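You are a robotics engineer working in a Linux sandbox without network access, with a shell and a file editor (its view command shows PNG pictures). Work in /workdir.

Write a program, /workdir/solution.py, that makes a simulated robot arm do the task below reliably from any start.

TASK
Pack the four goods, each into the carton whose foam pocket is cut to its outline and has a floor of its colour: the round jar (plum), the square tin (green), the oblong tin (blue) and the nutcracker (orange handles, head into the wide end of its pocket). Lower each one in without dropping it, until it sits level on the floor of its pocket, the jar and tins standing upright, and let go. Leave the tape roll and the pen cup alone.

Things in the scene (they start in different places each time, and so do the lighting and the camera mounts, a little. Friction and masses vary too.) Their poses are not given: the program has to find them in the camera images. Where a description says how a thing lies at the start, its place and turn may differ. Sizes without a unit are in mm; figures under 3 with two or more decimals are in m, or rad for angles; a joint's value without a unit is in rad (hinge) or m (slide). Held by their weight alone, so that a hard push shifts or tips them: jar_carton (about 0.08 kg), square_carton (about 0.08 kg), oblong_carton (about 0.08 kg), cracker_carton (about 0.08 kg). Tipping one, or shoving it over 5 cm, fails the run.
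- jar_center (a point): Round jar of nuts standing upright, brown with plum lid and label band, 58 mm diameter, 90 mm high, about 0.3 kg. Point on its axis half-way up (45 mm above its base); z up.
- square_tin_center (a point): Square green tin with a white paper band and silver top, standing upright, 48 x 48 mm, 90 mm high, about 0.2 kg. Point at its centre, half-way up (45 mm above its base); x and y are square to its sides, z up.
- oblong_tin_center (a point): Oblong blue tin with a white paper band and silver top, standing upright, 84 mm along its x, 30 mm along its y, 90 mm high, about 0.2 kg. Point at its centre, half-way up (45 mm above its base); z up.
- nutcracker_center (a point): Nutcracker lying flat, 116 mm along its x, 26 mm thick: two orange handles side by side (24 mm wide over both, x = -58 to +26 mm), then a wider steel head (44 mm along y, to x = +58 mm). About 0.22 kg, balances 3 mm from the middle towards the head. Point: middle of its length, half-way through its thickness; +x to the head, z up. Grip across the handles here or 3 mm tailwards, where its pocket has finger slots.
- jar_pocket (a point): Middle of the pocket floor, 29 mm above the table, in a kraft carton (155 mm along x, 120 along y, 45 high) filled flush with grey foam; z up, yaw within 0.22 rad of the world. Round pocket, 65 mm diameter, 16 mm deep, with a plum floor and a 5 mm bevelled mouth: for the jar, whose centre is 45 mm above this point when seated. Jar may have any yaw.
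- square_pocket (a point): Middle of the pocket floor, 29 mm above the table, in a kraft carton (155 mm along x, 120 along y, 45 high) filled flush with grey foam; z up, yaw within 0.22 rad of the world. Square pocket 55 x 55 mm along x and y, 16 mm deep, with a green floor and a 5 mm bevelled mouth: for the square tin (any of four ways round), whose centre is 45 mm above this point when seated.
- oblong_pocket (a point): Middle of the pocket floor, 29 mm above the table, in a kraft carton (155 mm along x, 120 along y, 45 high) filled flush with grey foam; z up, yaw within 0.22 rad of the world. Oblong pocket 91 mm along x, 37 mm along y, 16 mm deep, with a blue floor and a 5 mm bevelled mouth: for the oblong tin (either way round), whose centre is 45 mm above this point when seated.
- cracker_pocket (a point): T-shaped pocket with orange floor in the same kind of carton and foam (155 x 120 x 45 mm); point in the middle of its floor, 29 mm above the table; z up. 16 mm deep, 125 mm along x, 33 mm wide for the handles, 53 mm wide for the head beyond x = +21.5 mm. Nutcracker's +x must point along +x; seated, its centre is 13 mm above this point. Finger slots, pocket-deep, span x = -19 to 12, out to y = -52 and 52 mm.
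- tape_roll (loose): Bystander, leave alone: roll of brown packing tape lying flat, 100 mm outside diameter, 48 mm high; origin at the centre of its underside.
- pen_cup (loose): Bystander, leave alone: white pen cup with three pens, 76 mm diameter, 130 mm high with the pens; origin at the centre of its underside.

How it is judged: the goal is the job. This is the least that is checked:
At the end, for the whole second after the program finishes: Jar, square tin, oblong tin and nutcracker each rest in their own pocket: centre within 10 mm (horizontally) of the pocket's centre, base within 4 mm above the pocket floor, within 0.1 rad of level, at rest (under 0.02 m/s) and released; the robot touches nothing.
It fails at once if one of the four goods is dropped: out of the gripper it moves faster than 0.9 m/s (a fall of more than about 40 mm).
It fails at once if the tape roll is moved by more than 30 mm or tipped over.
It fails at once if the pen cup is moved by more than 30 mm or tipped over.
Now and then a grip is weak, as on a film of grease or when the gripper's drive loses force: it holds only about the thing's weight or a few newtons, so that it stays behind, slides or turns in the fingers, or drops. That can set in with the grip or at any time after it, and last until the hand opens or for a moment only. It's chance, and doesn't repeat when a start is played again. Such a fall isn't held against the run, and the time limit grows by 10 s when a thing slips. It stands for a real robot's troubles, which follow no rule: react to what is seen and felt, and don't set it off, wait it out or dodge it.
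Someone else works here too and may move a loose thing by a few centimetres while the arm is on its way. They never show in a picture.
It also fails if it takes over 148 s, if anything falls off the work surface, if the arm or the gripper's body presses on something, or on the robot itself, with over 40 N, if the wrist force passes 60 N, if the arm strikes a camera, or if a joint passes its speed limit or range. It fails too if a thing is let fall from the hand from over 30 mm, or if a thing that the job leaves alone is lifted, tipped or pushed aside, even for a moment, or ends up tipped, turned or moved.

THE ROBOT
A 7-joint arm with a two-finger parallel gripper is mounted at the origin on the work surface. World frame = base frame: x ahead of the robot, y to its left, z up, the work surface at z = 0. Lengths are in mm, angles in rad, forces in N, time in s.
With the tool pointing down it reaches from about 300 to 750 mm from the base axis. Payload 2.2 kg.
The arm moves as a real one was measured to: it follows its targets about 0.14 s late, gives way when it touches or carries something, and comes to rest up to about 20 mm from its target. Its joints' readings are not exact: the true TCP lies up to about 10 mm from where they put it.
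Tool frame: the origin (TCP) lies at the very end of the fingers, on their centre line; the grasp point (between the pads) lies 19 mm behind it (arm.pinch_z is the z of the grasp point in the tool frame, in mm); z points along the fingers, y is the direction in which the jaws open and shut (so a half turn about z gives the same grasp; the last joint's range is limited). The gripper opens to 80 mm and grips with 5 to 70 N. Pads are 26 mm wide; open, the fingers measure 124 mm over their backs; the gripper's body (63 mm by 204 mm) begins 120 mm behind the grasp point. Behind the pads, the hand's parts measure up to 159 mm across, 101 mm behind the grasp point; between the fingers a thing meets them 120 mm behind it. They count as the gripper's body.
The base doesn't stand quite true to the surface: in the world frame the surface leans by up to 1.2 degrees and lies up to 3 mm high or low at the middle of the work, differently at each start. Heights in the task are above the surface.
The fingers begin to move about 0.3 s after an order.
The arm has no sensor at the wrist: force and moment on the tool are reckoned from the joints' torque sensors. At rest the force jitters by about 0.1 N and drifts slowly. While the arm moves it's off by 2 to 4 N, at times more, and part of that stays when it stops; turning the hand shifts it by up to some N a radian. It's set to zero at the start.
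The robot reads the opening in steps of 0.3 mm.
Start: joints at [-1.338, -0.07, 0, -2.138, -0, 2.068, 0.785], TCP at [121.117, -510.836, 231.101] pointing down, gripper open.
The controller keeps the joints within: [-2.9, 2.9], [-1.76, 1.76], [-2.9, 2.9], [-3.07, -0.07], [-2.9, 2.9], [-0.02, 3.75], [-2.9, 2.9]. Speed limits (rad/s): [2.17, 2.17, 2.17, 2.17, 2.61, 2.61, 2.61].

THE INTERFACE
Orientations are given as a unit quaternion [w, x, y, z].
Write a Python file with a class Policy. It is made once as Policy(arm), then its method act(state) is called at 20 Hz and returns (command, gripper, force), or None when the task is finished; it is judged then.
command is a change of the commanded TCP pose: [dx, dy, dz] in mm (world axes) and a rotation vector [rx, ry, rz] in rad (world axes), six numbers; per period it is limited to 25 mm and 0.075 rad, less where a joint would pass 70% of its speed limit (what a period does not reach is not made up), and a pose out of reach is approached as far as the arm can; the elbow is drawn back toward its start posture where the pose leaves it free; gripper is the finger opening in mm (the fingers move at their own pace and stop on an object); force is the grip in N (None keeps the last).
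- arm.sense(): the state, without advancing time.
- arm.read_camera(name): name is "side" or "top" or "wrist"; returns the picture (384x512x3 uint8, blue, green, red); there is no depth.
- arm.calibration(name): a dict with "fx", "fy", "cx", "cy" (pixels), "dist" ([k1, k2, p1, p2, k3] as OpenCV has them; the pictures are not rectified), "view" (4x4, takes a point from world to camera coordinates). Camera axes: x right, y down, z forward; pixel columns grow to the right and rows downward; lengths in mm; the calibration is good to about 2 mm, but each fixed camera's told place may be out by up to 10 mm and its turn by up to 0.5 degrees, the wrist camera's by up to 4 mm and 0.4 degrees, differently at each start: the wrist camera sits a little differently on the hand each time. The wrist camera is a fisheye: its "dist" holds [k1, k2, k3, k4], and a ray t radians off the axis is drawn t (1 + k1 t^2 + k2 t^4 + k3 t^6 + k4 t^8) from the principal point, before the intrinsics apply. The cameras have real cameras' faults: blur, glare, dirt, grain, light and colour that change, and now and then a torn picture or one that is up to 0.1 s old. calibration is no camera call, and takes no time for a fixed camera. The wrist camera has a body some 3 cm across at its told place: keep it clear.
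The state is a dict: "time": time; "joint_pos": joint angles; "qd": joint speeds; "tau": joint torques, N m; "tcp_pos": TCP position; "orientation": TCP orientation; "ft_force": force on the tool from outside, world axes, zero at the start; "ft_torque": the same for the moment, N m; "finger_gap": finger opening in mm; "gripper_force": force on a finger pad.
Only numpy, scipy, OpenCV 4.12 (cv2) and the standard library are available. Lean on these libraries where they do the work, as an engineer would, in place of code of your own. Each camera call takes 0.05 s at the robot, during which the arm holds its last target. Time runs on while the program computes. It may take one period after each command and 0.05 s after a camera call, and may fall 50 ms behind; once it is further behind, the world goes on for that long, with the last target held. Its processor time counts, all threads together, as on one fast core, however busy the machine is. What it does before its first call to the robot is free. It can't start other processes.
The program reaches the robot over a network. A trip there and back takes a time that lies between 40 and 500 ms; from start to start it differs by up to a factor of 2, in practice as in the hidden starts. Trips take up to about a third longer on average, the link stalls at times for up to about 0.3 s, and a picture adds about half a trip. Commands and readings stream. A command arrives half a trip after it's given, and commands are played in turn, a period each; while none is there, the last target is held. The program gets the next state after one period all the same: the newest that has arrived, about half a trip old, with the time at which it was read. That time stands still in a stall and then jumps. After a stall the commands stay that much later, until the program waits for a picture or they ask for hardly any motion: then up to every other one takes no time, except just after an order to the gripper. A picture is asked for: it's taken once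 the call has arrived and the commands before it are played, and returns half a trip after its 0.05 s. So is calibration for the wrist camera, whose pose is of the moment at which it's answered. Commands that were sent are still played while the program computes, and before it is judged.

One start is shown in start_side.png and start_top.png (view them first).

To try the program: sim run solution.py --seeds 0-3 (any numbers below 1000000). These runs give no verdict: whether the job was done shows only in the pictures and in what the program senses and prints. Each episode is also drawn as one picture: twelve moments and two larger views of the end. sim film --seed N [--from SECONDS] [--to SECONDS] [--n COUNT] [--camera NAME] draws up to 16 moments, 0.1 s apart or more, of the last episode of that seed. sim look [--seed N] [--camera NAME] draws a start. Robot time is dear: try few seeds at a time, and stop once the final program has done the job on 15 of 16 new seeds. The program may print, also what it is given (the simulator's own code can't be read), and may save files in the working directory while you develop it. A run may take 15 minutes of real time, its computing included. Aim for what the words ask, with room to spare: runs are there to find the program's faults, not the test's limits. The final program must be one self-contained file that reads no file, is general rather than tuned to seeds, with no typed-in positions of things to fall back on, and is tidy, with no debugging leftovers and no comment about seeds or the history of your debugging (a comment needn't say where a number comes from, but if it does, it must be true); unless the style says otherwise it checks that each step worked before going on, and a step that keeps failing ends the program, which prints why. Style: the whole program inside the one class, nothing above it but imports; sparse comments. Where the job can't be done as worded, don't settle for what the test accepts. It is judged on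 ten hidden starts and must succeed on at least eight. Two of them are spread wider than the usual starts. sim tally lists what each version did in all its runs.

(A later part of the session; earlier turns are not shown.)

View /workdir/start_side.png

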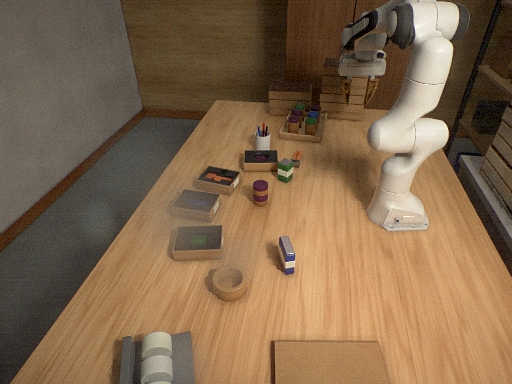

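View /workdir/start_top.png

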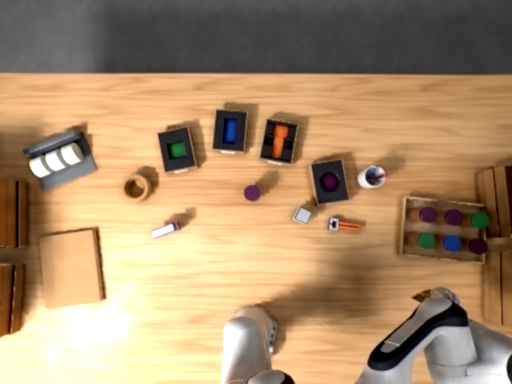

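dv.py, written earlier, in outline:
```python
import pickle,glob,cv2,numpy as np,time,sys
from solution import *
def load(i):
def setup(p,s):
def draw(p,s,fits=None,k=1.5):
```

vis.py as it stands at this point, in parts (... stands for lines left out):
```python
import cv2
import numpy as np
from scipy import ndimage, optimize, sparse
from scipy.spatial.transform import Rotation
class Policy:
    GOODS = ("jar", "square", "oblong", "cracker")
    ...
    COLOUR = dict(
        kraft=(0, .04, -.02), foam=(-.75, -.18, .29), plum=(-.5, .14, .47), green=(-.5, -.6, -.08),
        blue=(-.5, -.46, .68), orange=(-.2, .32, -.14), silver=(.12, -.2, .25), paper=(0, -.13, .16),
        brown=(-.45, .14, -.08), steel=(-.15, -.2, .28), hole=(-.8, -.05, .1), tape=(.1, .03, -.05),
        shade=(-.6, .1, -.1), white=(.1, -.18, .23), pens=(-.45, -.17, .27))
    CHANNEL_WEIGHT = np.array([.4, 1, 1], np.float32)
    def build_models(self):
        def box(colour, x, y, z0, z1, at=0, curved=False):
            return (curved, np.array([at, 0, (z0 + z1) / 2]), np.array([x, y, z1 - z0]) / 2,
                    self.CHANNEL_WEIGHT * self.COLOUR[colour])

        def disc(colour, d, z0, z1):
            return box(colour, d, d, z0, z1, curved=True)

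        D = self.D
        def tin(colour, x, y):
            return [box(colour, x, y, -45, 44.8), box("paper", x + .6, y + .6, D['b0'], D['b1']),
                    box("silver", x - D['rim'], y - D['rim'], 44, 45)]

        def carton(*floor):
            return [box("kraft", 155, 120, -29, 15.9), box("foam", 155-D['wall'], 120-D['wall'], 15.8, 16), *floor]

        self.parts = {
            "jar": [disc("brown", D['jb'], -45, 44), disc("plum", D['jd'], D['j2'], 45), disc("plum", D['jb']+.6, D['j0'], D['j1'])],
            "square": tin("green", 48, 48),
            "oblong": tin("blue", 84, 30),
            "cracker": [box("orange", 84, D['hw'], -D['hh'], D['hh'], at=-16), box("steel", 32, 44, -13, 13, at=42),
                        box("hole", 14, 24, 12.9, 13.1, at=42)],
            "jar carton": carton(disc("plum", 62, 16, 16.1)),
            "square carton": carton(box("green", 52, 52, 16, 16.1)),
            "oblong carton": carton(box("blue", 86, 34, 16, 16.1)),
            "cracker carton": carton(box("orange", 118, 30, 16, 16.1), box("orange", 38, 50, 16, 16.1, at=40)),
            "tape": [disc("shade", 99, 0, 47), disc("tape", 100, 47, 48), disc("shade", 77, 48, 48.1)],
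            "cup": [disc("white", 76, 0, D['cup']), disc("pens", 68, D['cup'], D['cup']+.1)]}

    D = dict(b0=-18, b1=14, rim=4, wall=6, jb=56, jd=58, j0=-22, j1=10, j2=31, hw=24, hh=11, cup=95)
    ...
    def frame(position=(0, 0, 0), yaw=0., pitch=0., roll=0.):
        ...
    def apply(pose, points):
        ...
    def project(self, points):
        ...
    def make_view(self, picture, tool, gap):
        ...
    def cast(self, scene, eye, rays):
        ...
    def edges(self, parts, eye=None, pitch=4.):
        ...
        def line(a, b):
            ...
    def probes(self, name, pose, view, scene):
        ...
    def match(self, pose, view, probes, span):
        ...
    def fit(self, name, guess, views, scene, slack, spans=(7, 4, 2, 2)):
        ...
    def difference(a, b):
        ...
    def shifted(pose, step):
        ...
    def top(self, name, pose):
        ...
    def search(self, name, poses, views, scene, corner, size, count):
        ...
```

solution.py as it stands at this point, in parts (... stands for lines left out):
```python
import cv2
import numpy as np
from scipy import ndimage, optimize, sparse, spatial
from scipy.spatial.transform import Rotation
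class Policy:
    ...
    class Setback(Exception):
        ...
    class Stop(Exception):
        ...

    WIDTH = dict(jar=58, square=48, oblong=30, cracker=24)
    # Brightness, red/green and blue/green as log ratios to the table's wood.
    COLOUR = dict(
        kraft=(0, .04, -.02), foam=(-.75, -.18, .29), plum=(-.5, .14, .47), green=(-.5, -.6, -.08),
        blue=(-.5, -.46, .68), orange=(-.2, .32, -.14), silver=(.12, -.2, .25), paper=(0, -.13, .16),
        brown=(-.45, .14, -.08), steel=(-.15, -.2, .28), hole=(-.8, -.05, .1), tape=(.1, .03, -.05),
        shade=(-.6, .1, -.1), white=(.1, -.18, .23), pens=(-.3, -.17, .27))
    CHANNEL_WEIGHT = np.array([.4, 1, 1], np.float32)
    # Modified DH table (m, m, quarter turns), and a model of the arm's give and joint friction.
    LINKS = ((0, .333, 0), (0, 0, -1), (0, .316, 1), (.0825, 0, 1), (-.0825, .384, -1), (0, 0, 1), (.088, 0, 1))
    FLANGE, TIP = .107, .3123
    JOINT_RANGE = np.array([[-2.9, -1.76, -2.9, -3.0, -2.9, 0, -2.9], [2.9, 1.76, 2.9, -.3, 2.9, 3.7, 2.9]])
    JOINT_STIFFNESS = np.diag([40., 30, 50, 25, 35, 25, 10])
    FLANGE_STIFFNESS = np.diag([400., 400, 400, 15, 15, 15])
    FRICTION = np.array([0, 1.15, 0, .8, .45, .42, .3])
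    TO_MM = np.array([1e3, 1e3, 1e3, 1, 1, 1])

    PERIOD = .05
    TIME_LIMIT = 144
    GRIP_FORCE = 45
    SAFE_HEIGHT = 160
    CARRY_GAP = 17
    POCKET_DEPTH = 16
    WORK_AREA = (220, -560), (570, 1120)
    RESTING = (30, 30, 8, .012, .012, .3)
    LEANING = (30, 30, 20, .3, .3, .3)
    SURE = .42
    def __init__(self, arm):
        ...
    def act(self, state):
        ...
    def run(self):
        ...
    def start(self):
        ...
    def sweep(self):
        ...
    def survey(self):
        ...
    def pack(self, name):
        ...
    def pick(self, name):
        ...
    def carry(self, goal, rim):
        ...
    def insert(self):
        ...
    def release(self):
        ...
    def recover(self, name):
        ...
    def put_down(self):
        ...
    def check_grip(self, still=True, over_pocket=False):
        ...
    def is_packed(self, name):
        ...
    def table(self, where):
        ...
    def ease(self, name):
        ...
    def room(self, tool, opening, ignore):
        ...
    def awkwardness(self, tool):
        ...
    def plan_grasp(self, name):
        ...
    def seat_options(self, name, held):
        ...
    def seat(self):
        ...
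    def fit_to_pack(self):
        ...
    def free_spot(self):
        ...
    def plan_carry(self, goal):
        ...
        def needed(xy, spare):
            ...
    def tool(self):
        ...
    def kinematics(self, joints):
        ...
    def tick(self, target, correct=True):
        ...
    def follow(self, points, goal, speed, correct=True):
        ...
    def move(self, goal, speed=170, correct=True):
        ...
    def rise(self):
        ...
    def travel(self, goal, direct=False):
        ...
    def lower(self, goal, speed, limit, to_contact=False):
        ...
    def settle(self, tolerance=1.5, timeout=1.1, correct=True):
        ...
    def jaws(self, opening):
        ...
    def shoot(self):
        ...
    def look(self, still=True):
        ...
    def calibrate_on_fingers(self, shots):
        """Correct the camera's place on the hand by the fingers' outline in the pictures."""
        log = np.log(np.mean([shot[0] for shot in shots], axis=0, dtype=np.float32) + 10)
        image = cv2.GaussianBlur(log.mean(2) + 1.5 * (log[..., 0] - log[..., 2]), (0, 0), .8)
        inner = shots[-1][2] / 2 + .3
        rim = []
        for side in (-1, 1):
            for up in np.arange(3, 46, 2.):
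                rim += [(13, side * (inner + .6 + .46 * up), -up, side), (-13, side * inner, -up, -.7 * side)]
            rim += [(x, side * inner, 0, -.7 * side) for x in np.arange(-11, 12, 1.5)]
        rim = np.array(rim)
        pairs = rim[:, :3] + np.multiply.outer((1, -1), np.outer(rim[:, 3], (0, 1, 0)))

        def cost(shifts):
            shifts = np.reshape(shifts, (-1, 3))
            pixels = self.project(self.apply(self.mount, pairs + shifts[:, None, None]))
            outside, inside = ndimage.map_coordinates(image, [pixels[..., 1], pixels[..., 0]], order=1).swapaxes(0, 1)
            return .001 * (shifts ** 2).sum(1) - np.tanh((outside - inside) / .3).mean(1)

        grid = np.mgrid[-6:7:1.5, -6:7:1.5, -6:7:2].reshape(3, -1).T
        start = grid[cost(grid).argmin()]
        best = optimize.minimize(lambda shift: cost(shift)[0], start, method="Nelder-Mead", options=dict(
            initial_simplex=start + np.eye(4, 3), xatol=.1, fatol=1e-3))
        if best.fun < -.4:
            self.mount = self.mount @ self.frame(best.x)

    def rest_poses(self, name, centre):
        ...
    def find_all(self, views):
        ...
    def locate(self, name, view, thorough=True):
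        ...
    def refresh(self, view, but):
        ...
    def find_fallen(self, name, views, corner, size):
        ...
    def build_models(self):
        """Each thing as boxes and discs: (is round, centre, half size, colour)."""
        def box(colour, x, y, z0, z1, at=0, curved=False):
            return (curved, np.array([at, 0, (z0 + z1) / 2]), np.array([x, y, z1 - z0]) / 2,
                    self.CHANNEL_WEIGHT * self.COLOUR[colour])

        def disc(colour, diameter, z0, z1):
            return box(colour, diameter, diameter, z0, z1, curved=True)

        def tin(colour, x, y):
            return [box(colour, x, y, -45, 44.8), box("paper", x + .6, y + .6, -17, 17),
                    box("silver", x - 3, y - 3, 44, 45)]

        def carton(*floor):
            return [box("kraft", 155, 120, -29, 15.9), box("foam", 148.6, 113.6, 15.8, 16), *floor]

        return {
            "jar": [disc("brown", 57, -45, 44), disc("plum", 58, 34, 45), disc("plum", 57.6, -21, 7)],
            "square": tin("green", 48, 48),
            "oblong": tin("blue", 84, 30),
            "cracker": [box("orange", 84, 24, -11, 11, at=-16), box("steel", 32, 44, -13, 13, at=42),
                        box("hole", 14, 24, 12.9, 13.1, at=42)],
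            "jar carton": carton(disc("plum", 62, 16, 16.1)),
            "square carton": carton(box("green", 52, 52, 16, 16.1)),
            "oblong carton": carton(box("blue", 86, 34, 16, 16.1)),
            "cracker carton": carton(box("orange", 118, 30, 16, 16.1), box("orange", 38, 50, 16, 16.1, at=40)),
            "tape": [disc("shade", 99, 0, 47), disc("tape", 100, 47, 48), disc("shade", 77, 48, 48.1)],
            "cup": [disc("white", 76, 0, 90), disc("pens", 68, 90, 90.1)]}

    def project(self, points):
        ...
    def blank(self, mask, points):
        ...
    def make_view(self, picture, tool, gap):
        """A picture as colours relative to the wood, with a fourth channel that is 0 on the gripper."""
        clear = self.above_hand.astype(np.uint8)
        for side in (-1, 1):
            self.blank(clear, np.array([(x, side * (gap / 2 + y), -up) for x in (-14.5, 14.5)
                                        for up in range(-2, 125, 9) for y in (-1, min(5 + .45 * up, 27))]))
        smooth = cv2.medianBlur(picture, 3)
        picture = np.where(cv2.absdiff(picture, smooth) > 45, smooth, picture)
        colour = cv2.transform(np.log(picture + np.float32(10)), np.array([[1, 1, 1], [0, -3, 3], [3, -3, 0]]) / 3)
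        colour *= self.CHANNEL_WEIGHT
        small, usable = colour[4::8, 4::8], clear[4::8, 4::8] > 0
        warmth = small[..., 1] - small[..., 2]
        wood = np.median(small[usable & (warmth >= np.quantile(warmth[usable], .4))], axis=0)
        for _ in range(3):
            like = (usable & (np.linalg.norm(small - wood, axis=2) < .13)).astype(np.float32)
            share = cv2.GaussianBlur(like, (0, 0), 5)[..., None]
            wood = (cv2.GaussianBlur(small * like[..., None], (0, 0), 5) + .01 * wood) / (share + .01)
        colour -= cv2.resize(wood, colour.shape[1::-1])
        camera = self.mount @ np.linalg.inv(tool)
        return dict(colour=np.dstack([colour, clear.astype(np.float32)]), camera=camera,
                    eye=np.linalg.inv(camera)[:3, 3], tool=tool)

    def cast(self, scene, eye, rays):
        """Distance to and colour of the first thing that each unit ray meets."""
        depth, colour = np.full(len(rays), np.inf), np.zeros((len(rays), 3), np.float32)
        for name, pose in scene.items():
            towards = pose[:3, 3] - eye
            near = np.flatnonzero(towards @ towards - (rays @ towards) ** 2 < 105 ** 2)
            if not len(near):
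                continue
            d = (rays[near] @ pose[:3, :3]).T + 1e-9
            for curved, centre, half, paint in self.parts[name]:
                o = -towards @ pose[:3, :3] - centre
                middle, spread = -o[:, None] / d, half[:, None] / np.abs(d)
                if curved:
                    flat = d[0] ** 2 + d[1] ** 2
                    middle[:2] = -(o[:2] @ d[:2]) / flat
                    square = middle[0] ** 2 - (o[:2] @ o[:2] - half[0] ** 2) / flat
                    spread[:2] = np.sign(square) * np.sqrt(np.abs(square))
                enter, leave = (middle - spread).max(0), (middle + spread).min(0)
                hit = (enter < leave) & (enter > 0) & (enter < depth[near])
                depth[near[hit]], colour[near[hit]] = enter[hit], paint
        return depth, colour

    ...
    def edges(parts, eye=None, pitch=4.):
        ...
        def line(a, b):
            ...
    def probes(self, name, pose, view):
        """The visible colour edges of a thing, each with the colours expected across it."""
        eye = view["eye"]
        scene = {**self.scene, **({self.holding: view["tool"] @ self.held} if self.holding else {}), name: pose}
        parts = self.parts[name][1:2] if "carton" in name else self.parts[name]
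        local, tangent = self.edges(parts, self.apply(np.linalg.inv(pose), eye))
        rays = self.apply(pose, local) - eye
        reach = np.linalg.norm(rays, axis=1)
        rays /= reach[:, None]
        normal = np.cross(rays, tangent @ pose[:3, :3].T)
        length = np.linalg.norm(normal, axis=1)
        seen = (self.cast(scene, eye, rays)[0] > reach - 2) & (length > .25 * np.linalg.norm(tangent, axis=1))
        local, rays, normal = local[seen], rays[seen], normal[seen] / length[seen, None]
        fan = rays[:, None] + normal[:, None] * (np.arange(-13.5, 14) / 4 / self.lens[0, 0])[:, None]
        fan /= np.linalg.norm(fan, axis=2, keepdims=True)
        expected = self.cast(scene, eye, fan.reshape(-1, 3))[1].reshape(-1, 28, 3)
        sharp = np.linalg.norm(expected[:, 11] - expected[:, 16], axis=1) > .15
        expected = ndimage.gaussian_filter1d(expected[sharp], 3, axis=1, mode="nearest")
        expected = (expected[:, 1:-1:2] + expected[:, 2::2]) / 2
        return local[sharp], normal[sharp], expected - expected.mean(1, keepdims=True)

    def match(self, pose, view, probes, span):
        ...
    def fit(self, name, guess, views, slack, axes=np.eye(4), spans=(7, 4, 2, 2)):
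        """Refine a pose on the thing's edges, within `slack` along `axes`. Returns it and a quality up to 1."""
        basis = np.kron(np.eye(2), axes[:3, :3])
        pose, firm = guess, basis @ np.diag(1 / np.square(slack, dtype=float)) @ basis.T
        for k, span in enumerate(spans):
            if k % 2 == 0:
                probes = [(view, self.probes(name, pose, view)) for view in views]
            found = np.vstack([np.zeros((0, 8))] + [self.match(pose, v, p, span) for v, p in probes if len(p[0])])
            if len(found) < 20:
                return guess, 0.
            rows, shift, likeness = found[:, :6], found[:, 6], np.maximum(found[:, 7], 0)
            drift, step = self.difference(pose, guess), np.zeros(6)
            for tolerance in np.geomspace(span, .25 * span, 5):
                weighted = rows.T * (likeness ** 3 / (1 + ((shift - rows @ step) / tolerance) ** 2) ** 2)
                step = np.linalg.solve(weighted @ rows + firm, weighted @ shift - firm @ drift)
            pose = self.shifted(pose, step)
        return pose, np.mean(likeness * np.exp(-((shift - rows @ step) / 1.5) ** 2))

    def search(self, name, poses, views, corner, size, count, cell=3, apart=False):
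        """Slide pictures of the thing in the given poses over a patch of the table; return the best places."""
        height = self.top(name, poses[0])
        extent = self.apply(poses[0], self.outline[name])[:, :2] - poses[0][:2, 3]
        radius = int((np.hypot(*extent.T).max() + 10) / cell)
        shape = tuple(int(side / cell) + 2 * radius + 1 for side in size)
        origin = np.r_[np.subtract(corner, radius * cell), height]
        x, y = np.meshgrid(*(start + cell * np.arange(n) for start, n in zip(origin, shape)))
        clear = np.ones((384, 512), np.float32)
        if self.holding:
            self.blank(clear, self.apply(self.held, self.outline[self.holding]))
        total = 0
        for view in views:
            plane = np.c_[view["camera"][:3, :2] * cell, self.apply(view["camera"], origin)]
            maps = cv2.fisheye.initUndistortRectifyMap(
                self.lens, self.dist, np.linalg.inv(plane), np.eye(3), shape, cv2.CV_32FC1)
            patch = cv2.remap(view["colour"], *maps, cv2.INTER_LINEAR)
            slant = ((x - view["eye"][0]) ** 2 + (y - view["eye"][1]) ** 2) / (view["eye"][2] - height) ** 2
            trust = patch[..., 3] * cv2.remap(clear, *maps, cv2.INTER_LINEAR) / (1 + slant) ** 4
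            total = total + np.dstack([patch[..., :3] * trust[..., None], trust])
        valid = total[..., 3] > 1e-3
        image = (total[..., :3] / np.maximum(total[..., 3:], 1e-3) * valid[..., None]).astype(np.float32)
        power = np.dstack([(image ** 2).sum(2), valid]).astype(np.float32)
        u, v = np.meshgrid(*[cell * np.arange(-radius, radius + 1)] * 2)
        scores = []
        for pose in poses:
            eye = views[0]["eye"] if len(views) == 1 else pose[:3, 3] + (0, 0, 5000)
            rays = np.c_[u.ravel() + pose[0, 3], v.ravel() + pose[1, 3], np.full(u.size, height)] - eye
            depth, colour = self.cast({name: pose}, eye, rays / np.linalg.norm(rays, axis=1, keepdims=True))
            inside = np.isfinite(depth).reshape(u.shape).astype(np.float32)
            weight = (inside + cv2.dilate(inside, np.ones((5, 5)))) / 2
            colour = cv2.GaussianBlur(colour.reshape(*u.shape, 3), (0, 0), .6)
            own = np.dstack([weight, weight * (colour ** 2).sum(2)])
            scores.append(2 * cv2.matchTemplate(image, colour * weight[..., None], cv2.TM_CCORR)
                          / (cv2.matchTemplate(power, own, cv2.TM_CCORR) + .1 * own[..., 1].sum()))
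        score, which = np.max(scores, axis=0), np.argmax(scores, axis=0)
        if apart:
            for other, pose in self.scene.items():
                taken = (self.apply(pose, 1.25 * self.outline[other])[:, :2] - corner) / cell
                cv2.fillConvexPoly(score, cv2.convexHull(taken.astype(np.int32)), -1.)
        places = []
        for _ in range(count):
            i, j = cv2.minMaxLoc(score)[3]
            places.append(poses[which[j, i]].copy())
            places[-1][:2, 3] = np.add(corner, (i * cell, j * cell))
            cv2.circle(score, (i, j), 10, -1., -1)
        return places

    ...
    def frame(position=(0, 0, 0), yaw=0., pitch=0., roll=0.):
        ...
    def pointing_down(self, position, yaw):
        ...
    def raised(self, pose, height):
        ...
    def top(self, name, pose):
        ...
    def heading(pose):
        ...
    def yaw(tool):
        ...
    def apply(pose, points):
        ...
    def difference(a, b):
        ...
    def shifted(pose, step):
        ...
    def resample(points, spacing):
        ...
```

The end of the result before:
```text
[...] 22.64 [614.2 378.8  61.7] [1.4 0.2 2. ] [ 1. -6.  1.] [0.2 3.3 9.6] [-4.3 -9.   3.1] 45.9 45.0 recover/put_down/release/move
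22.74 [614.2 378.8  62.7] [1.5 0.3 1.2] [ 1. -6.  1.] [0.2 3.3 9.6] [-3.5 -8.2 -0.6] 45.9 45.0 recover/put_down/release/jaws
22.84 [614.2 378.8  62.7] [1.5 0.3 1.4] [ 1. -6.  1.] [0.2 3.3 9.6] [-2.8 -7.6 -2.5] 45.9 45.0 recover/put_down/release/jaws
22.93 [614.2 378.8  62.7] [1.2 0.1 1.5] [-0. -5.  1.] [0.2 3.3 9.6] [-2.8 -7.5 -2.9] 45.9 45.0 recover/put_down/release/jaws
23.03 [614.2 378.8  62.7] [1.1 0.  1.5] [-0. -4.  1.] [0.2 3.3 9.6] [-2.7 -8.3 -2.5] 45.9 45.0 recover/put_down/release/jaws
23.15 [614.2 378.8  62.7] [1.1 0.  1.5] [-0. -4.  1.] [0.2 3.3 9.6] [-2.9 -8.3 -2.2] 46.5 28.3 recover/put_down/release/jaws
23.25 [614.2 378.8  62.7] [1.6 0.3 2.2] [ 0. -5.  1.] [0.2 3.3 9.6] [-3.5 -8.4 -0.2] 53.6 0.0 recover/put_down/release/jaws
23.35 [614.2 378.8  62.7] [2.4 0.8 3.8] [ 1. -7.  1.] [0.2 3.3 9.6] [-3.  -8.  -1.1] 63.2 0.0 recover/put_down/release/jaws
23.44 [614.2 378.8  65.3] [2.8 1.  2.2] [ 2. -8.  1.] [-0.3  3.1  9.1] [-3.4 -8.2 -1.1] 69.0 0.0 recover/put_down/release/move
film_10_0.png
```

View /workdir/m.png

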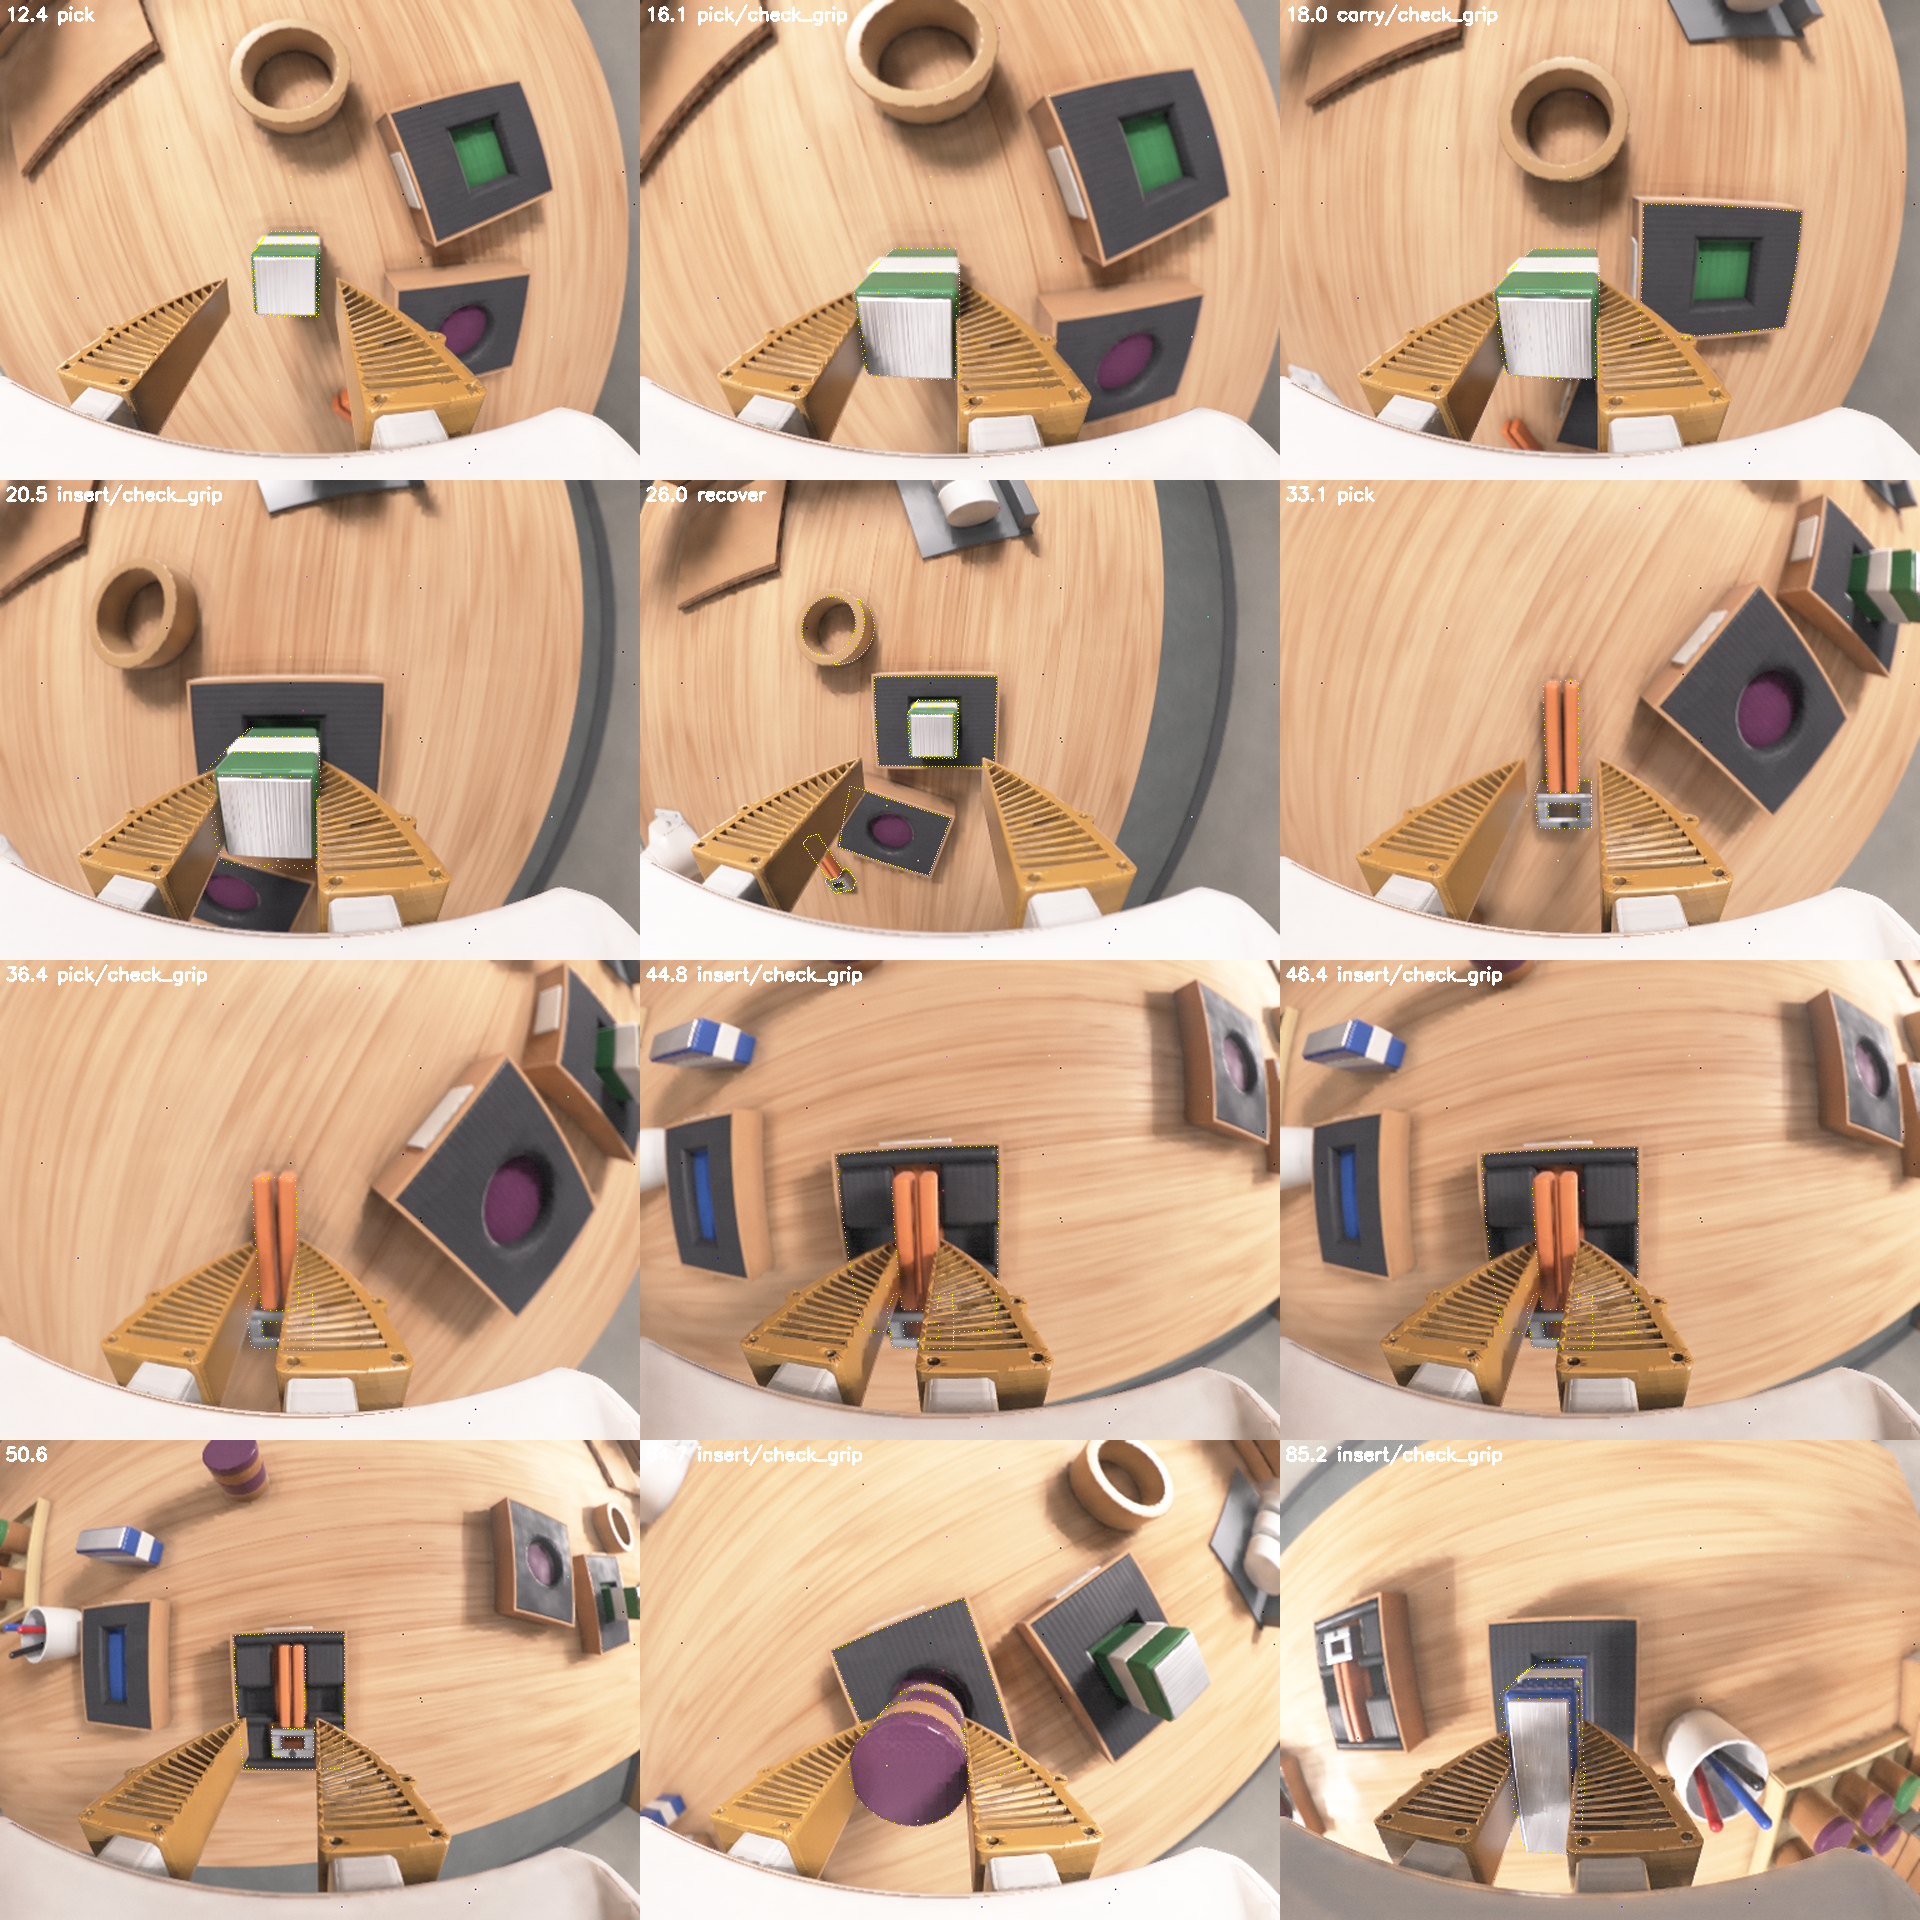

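```bash
cd /workdir; python3 - <<'E'
from dv import *
p,L=load(215906688)
def c(i,x,y,w): return cv2.resize(L['shots'][i]['shot'][0][y:y+w,x:x+w],(640,640),interpolation=cv2.INTER_CUBIC)
cv2.imwrite('m.png',np.vstack([np.hstack([c(5,160,190,125),c(7,160,190,125),c(26,130,160,190)]),np.hstack([c(20,140,190,140),c(11,160,150,135),c(4,180,175,90)])]))
E
```

View /workdir/m.png

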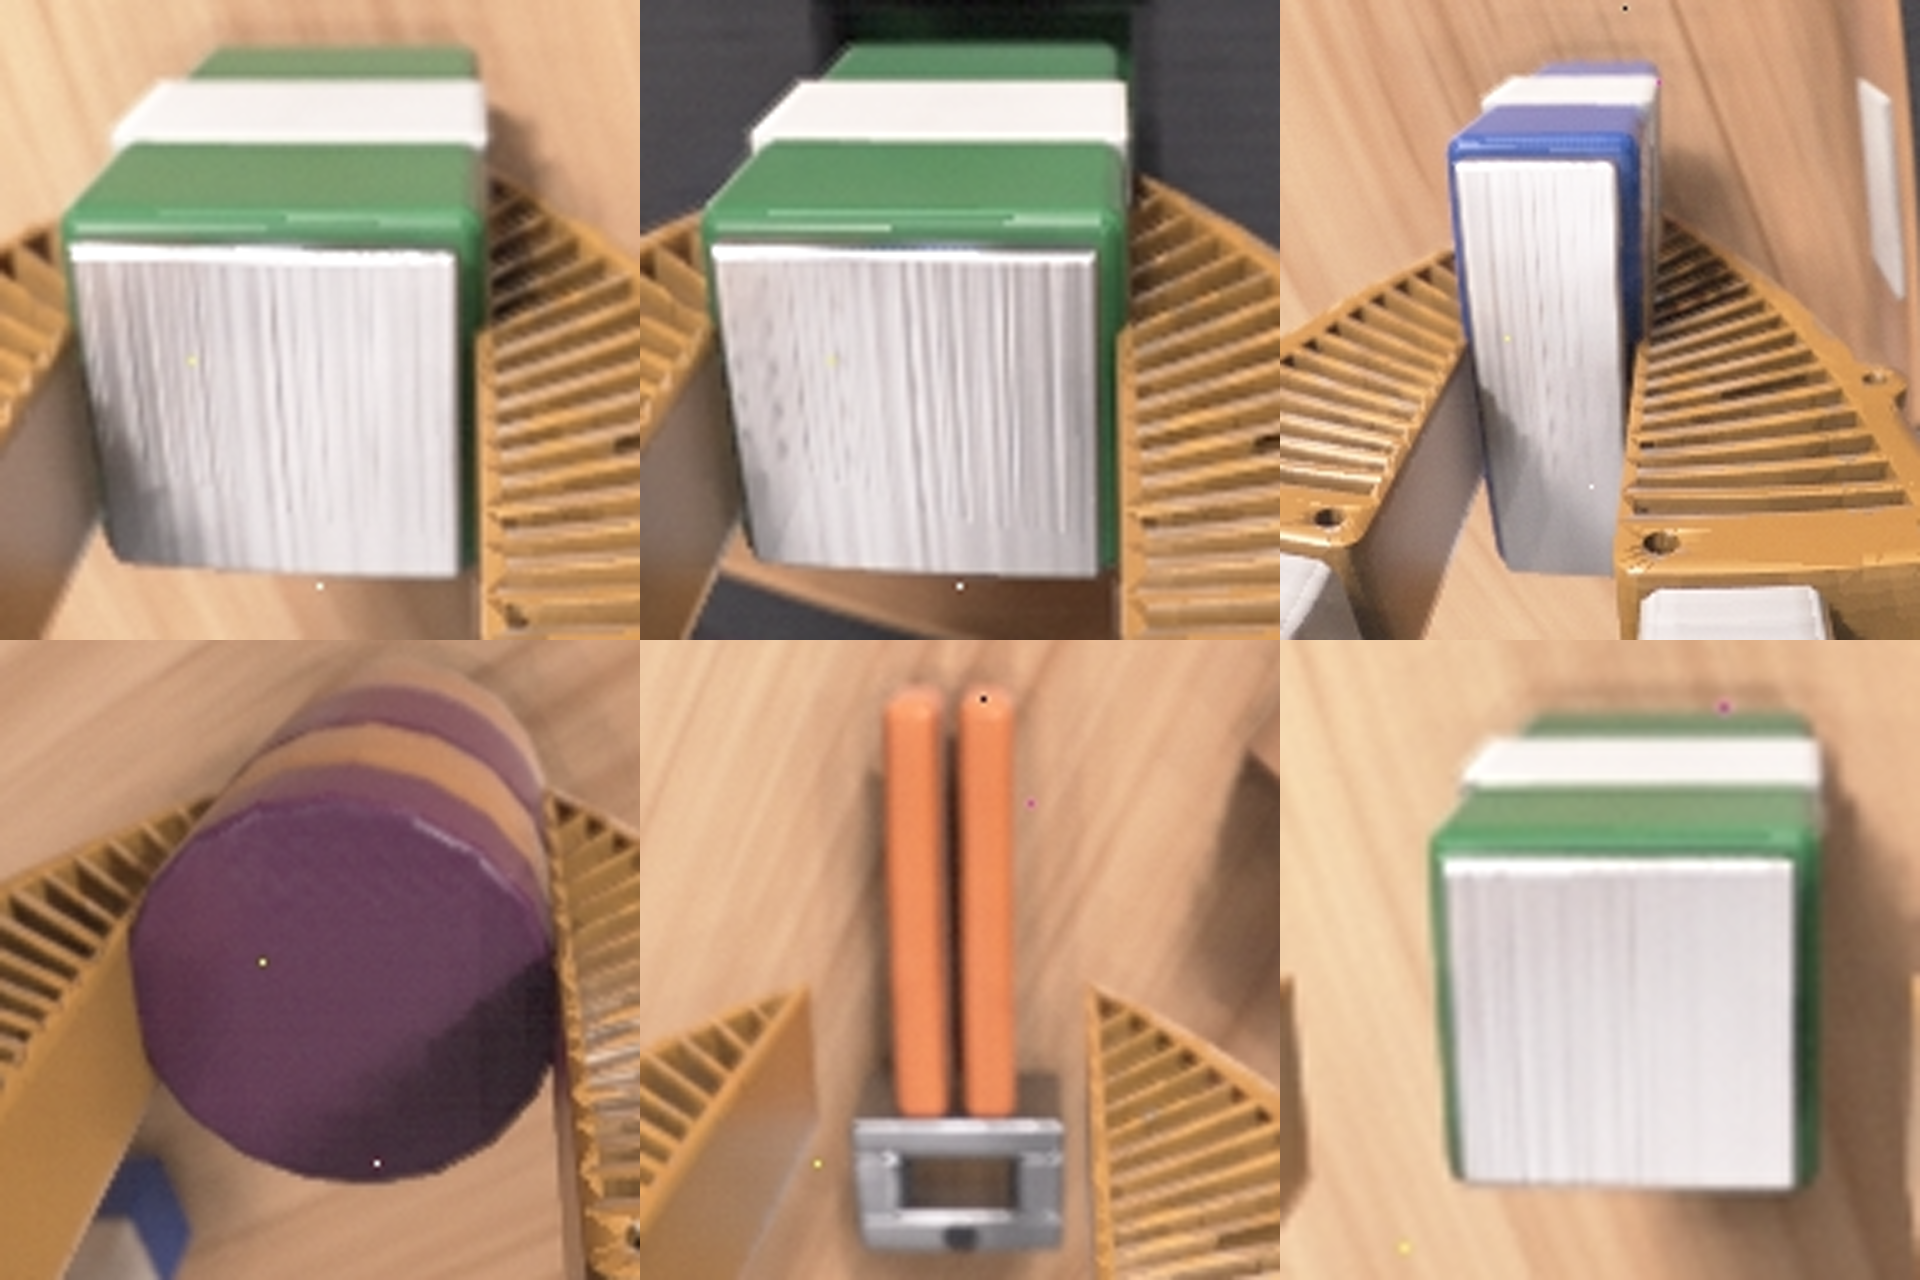

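```bash
cd /workdir; python3 - <<'E'
s=open('solution.py').read()
def rep(a,b,n=1):
    global s
    assert s.count(a)>=1,a
    s=s.replace(a,b)
rep('''shade=(-.6, .1, -.1), white''','''amber=(-.35, .1, -.22), shade=(-.6, .1, -.1), white''')
rep('''        def box(colour, x, y, z0, z1, at=0, curved=False):
            return (curved, np.array([at, 0, (z0 + z1) / 2])''','''        D = self.D
        def box(colour, x, y, z0, z1, at=(0, 0), curved=False):
            return (curved, np.array([*at, (z0 + z1) / 2])''')
rep('''            return [box(colour, x, y, -45, 44.8), box("paper", x + .6, y + .6, -17, 17),
                    box("silver", x - 3, y - 3, 44, 45)]''','''            return [box(colour, x - D['e'], y - D['e'], D['f'], D['t']), box("paper", x + D['p'], y + D['p'], D['b0'], D['b1']),
                    box("silver", x - D['r'], y - D['r'], D['t'], 45)]''')
rep('''[disc("brown", 57, -45, 44), disc("plum", 58, 34, 45), disc("plum", 57.6, -21, 7)]''','''[disc("brown", D['jb'], -45, 44), disc("plum", D['jd'], D['j2'], 45), disc("plum", D['jb']+.5, D['j0'], D['j1'])]''')
rep('''[box("orange", 84, 24, -11, 11, at=-16), box("steel", 32, 44, -13, 13, at=42),
                        box("hole", 14, 24, 12.9, 13.1, at=42)],''','''[*(box("orange", 84-D['hl'], D['hw'], -D['hh'], D['hh'], at=(-16+D['hl']/2, y)) for y in (-D['hy'], D['hy'])),
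                        box("steel", 32-D['se'], 44-D['se'], -D['sh'], D['sh'], at=(42, 0)), box("hole", D['ox'], D['oy'], D['sh'], D['sh']+.1, at=(D['oc'], 0))],''')
rep("16, 16.1, at=40)","16, 16.1, at=(40, 0))")
rep('''            "tape": [disc''','''            "finger": [box("amber", 26, thick, 60 - 15 * step, 75 - 15 * step, at=(0, thick / 2))
                       for step, thick in enumerate((4, 10, 16, 21, 22, 22, 22, 22), 1)],
            "tape": [disc''')
rep('''    PERIOD = .05''','''    D = dict(e=.6,f=-44.5,t=43,p=.6,b0=-17,b1=17,r=5,jb=57,jd=58,j2=34,j0=-21,j1=7,hl=1,hw=10,hh=11,hy=7,se=0,sh=13,ox=14,oy=24,oc=42)
    PERIOD = .05''')
rep('''        for side in (-1, 1):
            self.blank(clear, np.array([(x, side * (gap / 2 + y), -up) for x in (-14.5, 14.5)
                                        for up in range(-2, 125, 9) for y in (-1, min(5 + .45 * up, 27))]))
''','''        unmasked = clear.astype(np.float32)
        for side in (-1, 1):
            self.blank(clear, np.array([(x, side * (gap / 2 + y), -up) for x in (-14.5, 14.5)
                                        for up in range(-2, 125, 9) for y in (-1, min(5 + .45 * up, 27))]))
''')
rep('''        return dict(colour=np.dstack([colour, clear.astype(np.float32)]), camera=camera,
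                    eye=np.linalg.inv(camera)[:3, 3], tool=tool)''','''        fingers = [("finger", tool @ self.frame(yaw=turn) @ self.frame((0, gap / 2 + .3, -60))) for turn in (0, np.pi)]
        return dict(colour=np.dstack([colour, clear.astype(np.float32)]), with_fingers=np.dstack([colour, unmasked]),
                    fingers=fingers, camera=camera, eye=np.linalg.inv(camera)[:3, 3], tool=tool)''')
rep('''        for name, pose in scene.items():
            towards''','''        for name, pose in scene:
            towards''')
rep('''name: pose}
        parts =''','''name: pose}
        scene = list(scene.items()) + (view["fingers"] if name == self.holding else [])
        parts =''')
rep("self.cast({name: pose}, eye","self.cast([(name, pose)], eye")
rep('''        pose, firm = guess,''','''        if name == self.holding:
            views = [{**view, "colour": view["with_fingers"]} for view in views]
        pose, firm = guess,''')
open('solution.py','w').write(s)
E
cat > opt.py <<'E'
from dv import *
from multiprocessing import Pool
cv2.setNumThreads(1)
items={n:[] for n in Policy.WIDTH}
for i in sys.argv[1:]:
    p,L=load(i)
    for s in L['shots'][3:]:
        for n in items:
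            f=[x for x in s['fits'] if x[0]==n]
            if not f: continue
            T,q=max(f,key=lambda x:x[2])[1:]
            if q<.45 or T[2,2]<.95 or np.linalg.norm(T[:2,3]-s['shot'][1][:2,3])>40: continue
            if s['holding']==n: T=s['shot'][1]@s['held']
            else: T=p.frame(T[:3,3],p.heading(T))
            items[n].append((p,s,setup(p,s),T))
def run(names,D,show=False):
    Policy.D.update(D); Q=[]
    for n in names:
        for p,s,v,T in items[n]:
            p.parts=p.build_models(); p.scene=dict(s['scene']);p.holding=s['holding'];p.held=s['held']
            P,q=p.fit(n,T,[v],(20,20,20,.01,.01,.1)); Q.append(q)
            if show:
                tag='table' ; z=P[2,3]-p.table(P)
                if p.holding==n: tag='hand ';r=(np.linalg.inv(v['tool'])@P)[:3,3]
                else:
                    r=np.r_[0,0,z]
                    c=[x for x in s['fits'] if x[0]==n+' carton']
                    if c and np.linalg.norm(c[0][1][:2,3]-P[:2,3])<15: tag='seat ';r=(np.linalg.inv(c[0][1])@P)[:3,3]
                print(n,'%.1f'%s['t'],tag,r,P[2,3].round(1),round(q,2))
    return np.mean(Q)
def job(a): return run(*a)
if __name__=='__main__':
  D=dict(Policy.D)
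  with Pool(4) as pool:
   for it in range(2):
    for names,keys in ((['square','oblong'],'r t e p b0 b1 f'),(['jar'],'jb j2 j0 j1'),(['cracker'],'hw hy hh hl se sh ox oy oc')):
      for k in keys.split():
        st=(2 if k in('b0','b1','j0','j1','j2','ox','oy','hh','sh') else .8)/(1+it)
        vals=D[k]+st*np.array([-1.5,-.75,0,.75,1.5]); vals=vals[vals>0] if k=='p' else vals
        sc=pool.map(job,[(names,{**D,k:v}) for v in vals]); D[k]=round(float(vals[np.argmax(sc)]),2)
        if it: print(k,vals,np.round(sc,3)*100)
  print(D); run(items,D,True)
E
OMP_NUM_THREADS=1 python3 opt.py 215906688
```

```text
r [3.8 4.1 4.4 4.7 5. ] [69.1 70.1 71.1 71.5 71.7]
t [42.4 42.7 43.  43.3 43.6] [72.  71.9 71.7 70.6 70.2]
e [1.2 1.5 1.8 2.1 2.4] [71.2 71.8 72.  72.  71.6]
p [1.2 1.5 1.8 2.1 2.4] [71.1 71.6 72.  71.9 72.8]
b0 [-21.5  -20.75 -20.   -19.25 -18.5 ] [72.3 72.5 72.8 72.4 72.5]
b1 [15.5  16.25 17.   17.75 18.5 ] [72.6 72.7 72.8 72.7 72.6]
f [-46.3 -46.  -45.7 -45.4 -45.1] [72.4 72.3 72.8 72.8 72.5]
jb [57.  57.3 57.6 57.9 58.2] [66.7 68.  68.8 69.3 65.7]
j2 [29.5  30.25 31.   31.75 32.5 ] [69.5 69.4 69.3 69.2 69. ]
j0 [-25.5  -24.75 -24.   -23.25 -22.5 ] [69.3 69.5 69.5 69.4 69.3]
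j1 [5.5  6.25 7.   7.75 8.5 ] [69.3 69.4 69.5 69.2 69.1]
hw [10.6 10.9 11.2 11.5 11.8] [63.6 64.7 65.3 65.2 64.8]
hy [5.2 5.5 5.8 6.1 6.4] [64.3 64.8 65.3 63.6 61.9]
hh [12.5  13.25 14.   14.75 15.5 ] [65.6 65.5 65.3 63.7 62.1]
hl [-0.2  0.1  0.4  0.7  1. ] [64.7 65.7 65.6 65.4 65.3]
se [-0.   0.3  0.6  0.9  1.2] [65.9 65.6 65.7 65.5 65.5]
sh [11.5  12.25 13.   13.75 14.5 ] [65.1 65.  65.9 65.1 63.8]
ox [12.5  13.25 14.   14.75 15.5 ] [65.1 65.7 65.9 65.2 64. ]
oy [21.   21.75 22.5  23.25 24.  ] [65.1 65.5 65.9 65.6 65.5]
oc [40.8 41.1 41.4 41.7 42. ] [65.7 65.8 65.9 65.6 64.9]
{'e': 1.8, 'f': -45.4, 't': 42.4, 'p': 2.4, 'b0': -20.0, 'b1': 17.0, 'r': 5.0, 'jb': 57.9, 'jd': 58, 'j2': 29.5, 'j0': -24.75, 'j1': 7.0, 'hl': 0.1, 'hw': 11.2, 'hh': 12.5, 'hy': 5.8, 'se': -0.0, 'sh': 13.0, 'ox': 14.0, 'oy': 22.5, 'oc': 41.4}
jar 52.8 table [ 0.    0.   44.39] 38.2 0.72
jar 55.2 table [ 0.    0.   46.23] 40.0 0.71
jar 59.0 hand  [ -0.53  -1.76 -11.42] 59.5 0.62
jar 61.9 hand  [ -0.48  -1.74 -11.78] 105.2 0.62
jar 64.7 hand  [ -0.23  -1.74 -11.99] 108.1 0.7
jar 69.3 seat  [ 1.35 -0.91 45.29] 76.9 0.81
square 10.7 table [ 0.    0.   46.19] 50.4 0.8
square 12.4 table [ 0.   0.  46.5] 50.7 0.78
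square 16.1 hand  [  1.54  -1.24 -16.89] 67.1 0.67
square 18.0 hand  [  1.53  -1.22 -16.73] 111.9 0.72
square 20.5 hand  [  0.89  -1.32 -16.82] 110.6 0.75
square 26.0 seat  [ 2.33  1.48 48.38] 82.4 0.81
oblong 72.7 table [ 0.    0.   47.68] 38.5 0.74
oblong 75.5 table [ 0.    0.   52.08] 42.9 0.83
oblong 79.4 hand  [  2.83  -1.1  -25.53] 62.5 0.62
oblong 80.8 hand  [  2.82  -1.   -25.55] 102.9 0.61
oblong 85.2 hand  [  2.35  -1.45 -25.11] 114.9 0.66
oblong 90.6 seat  [ 2.89 -2.66 47.72] 73.8 0.74
cracker 29.1 table [ 0.    0.   27.04] 26.6 0.6
cracker 32.0 table [ 0.    0.   21.55] 21.1 0.59
cracker 33.1 table [ 0.    0.   20.15] 19.7 0.59
cracker 36.4 hand  [-5.41 -1.9  -4.4 ] 24.3 0.69
cracker 40.0 hand  [-6.18 -2.19 -3.39] 72.0 0.69
cracker 42.8 hand  [-17.75  -7.92  15.54] 53.2 0.71
cracker 44.8 hand  [-5.99 -1.91 -4.37] 73.3 0.7
cracker 46.4 hand  [-12.33  -4.24   6.19] 66.8 0.75
cracker 50.6 seat  [-5.74  6.14 21.02] 49.3 0.61
```

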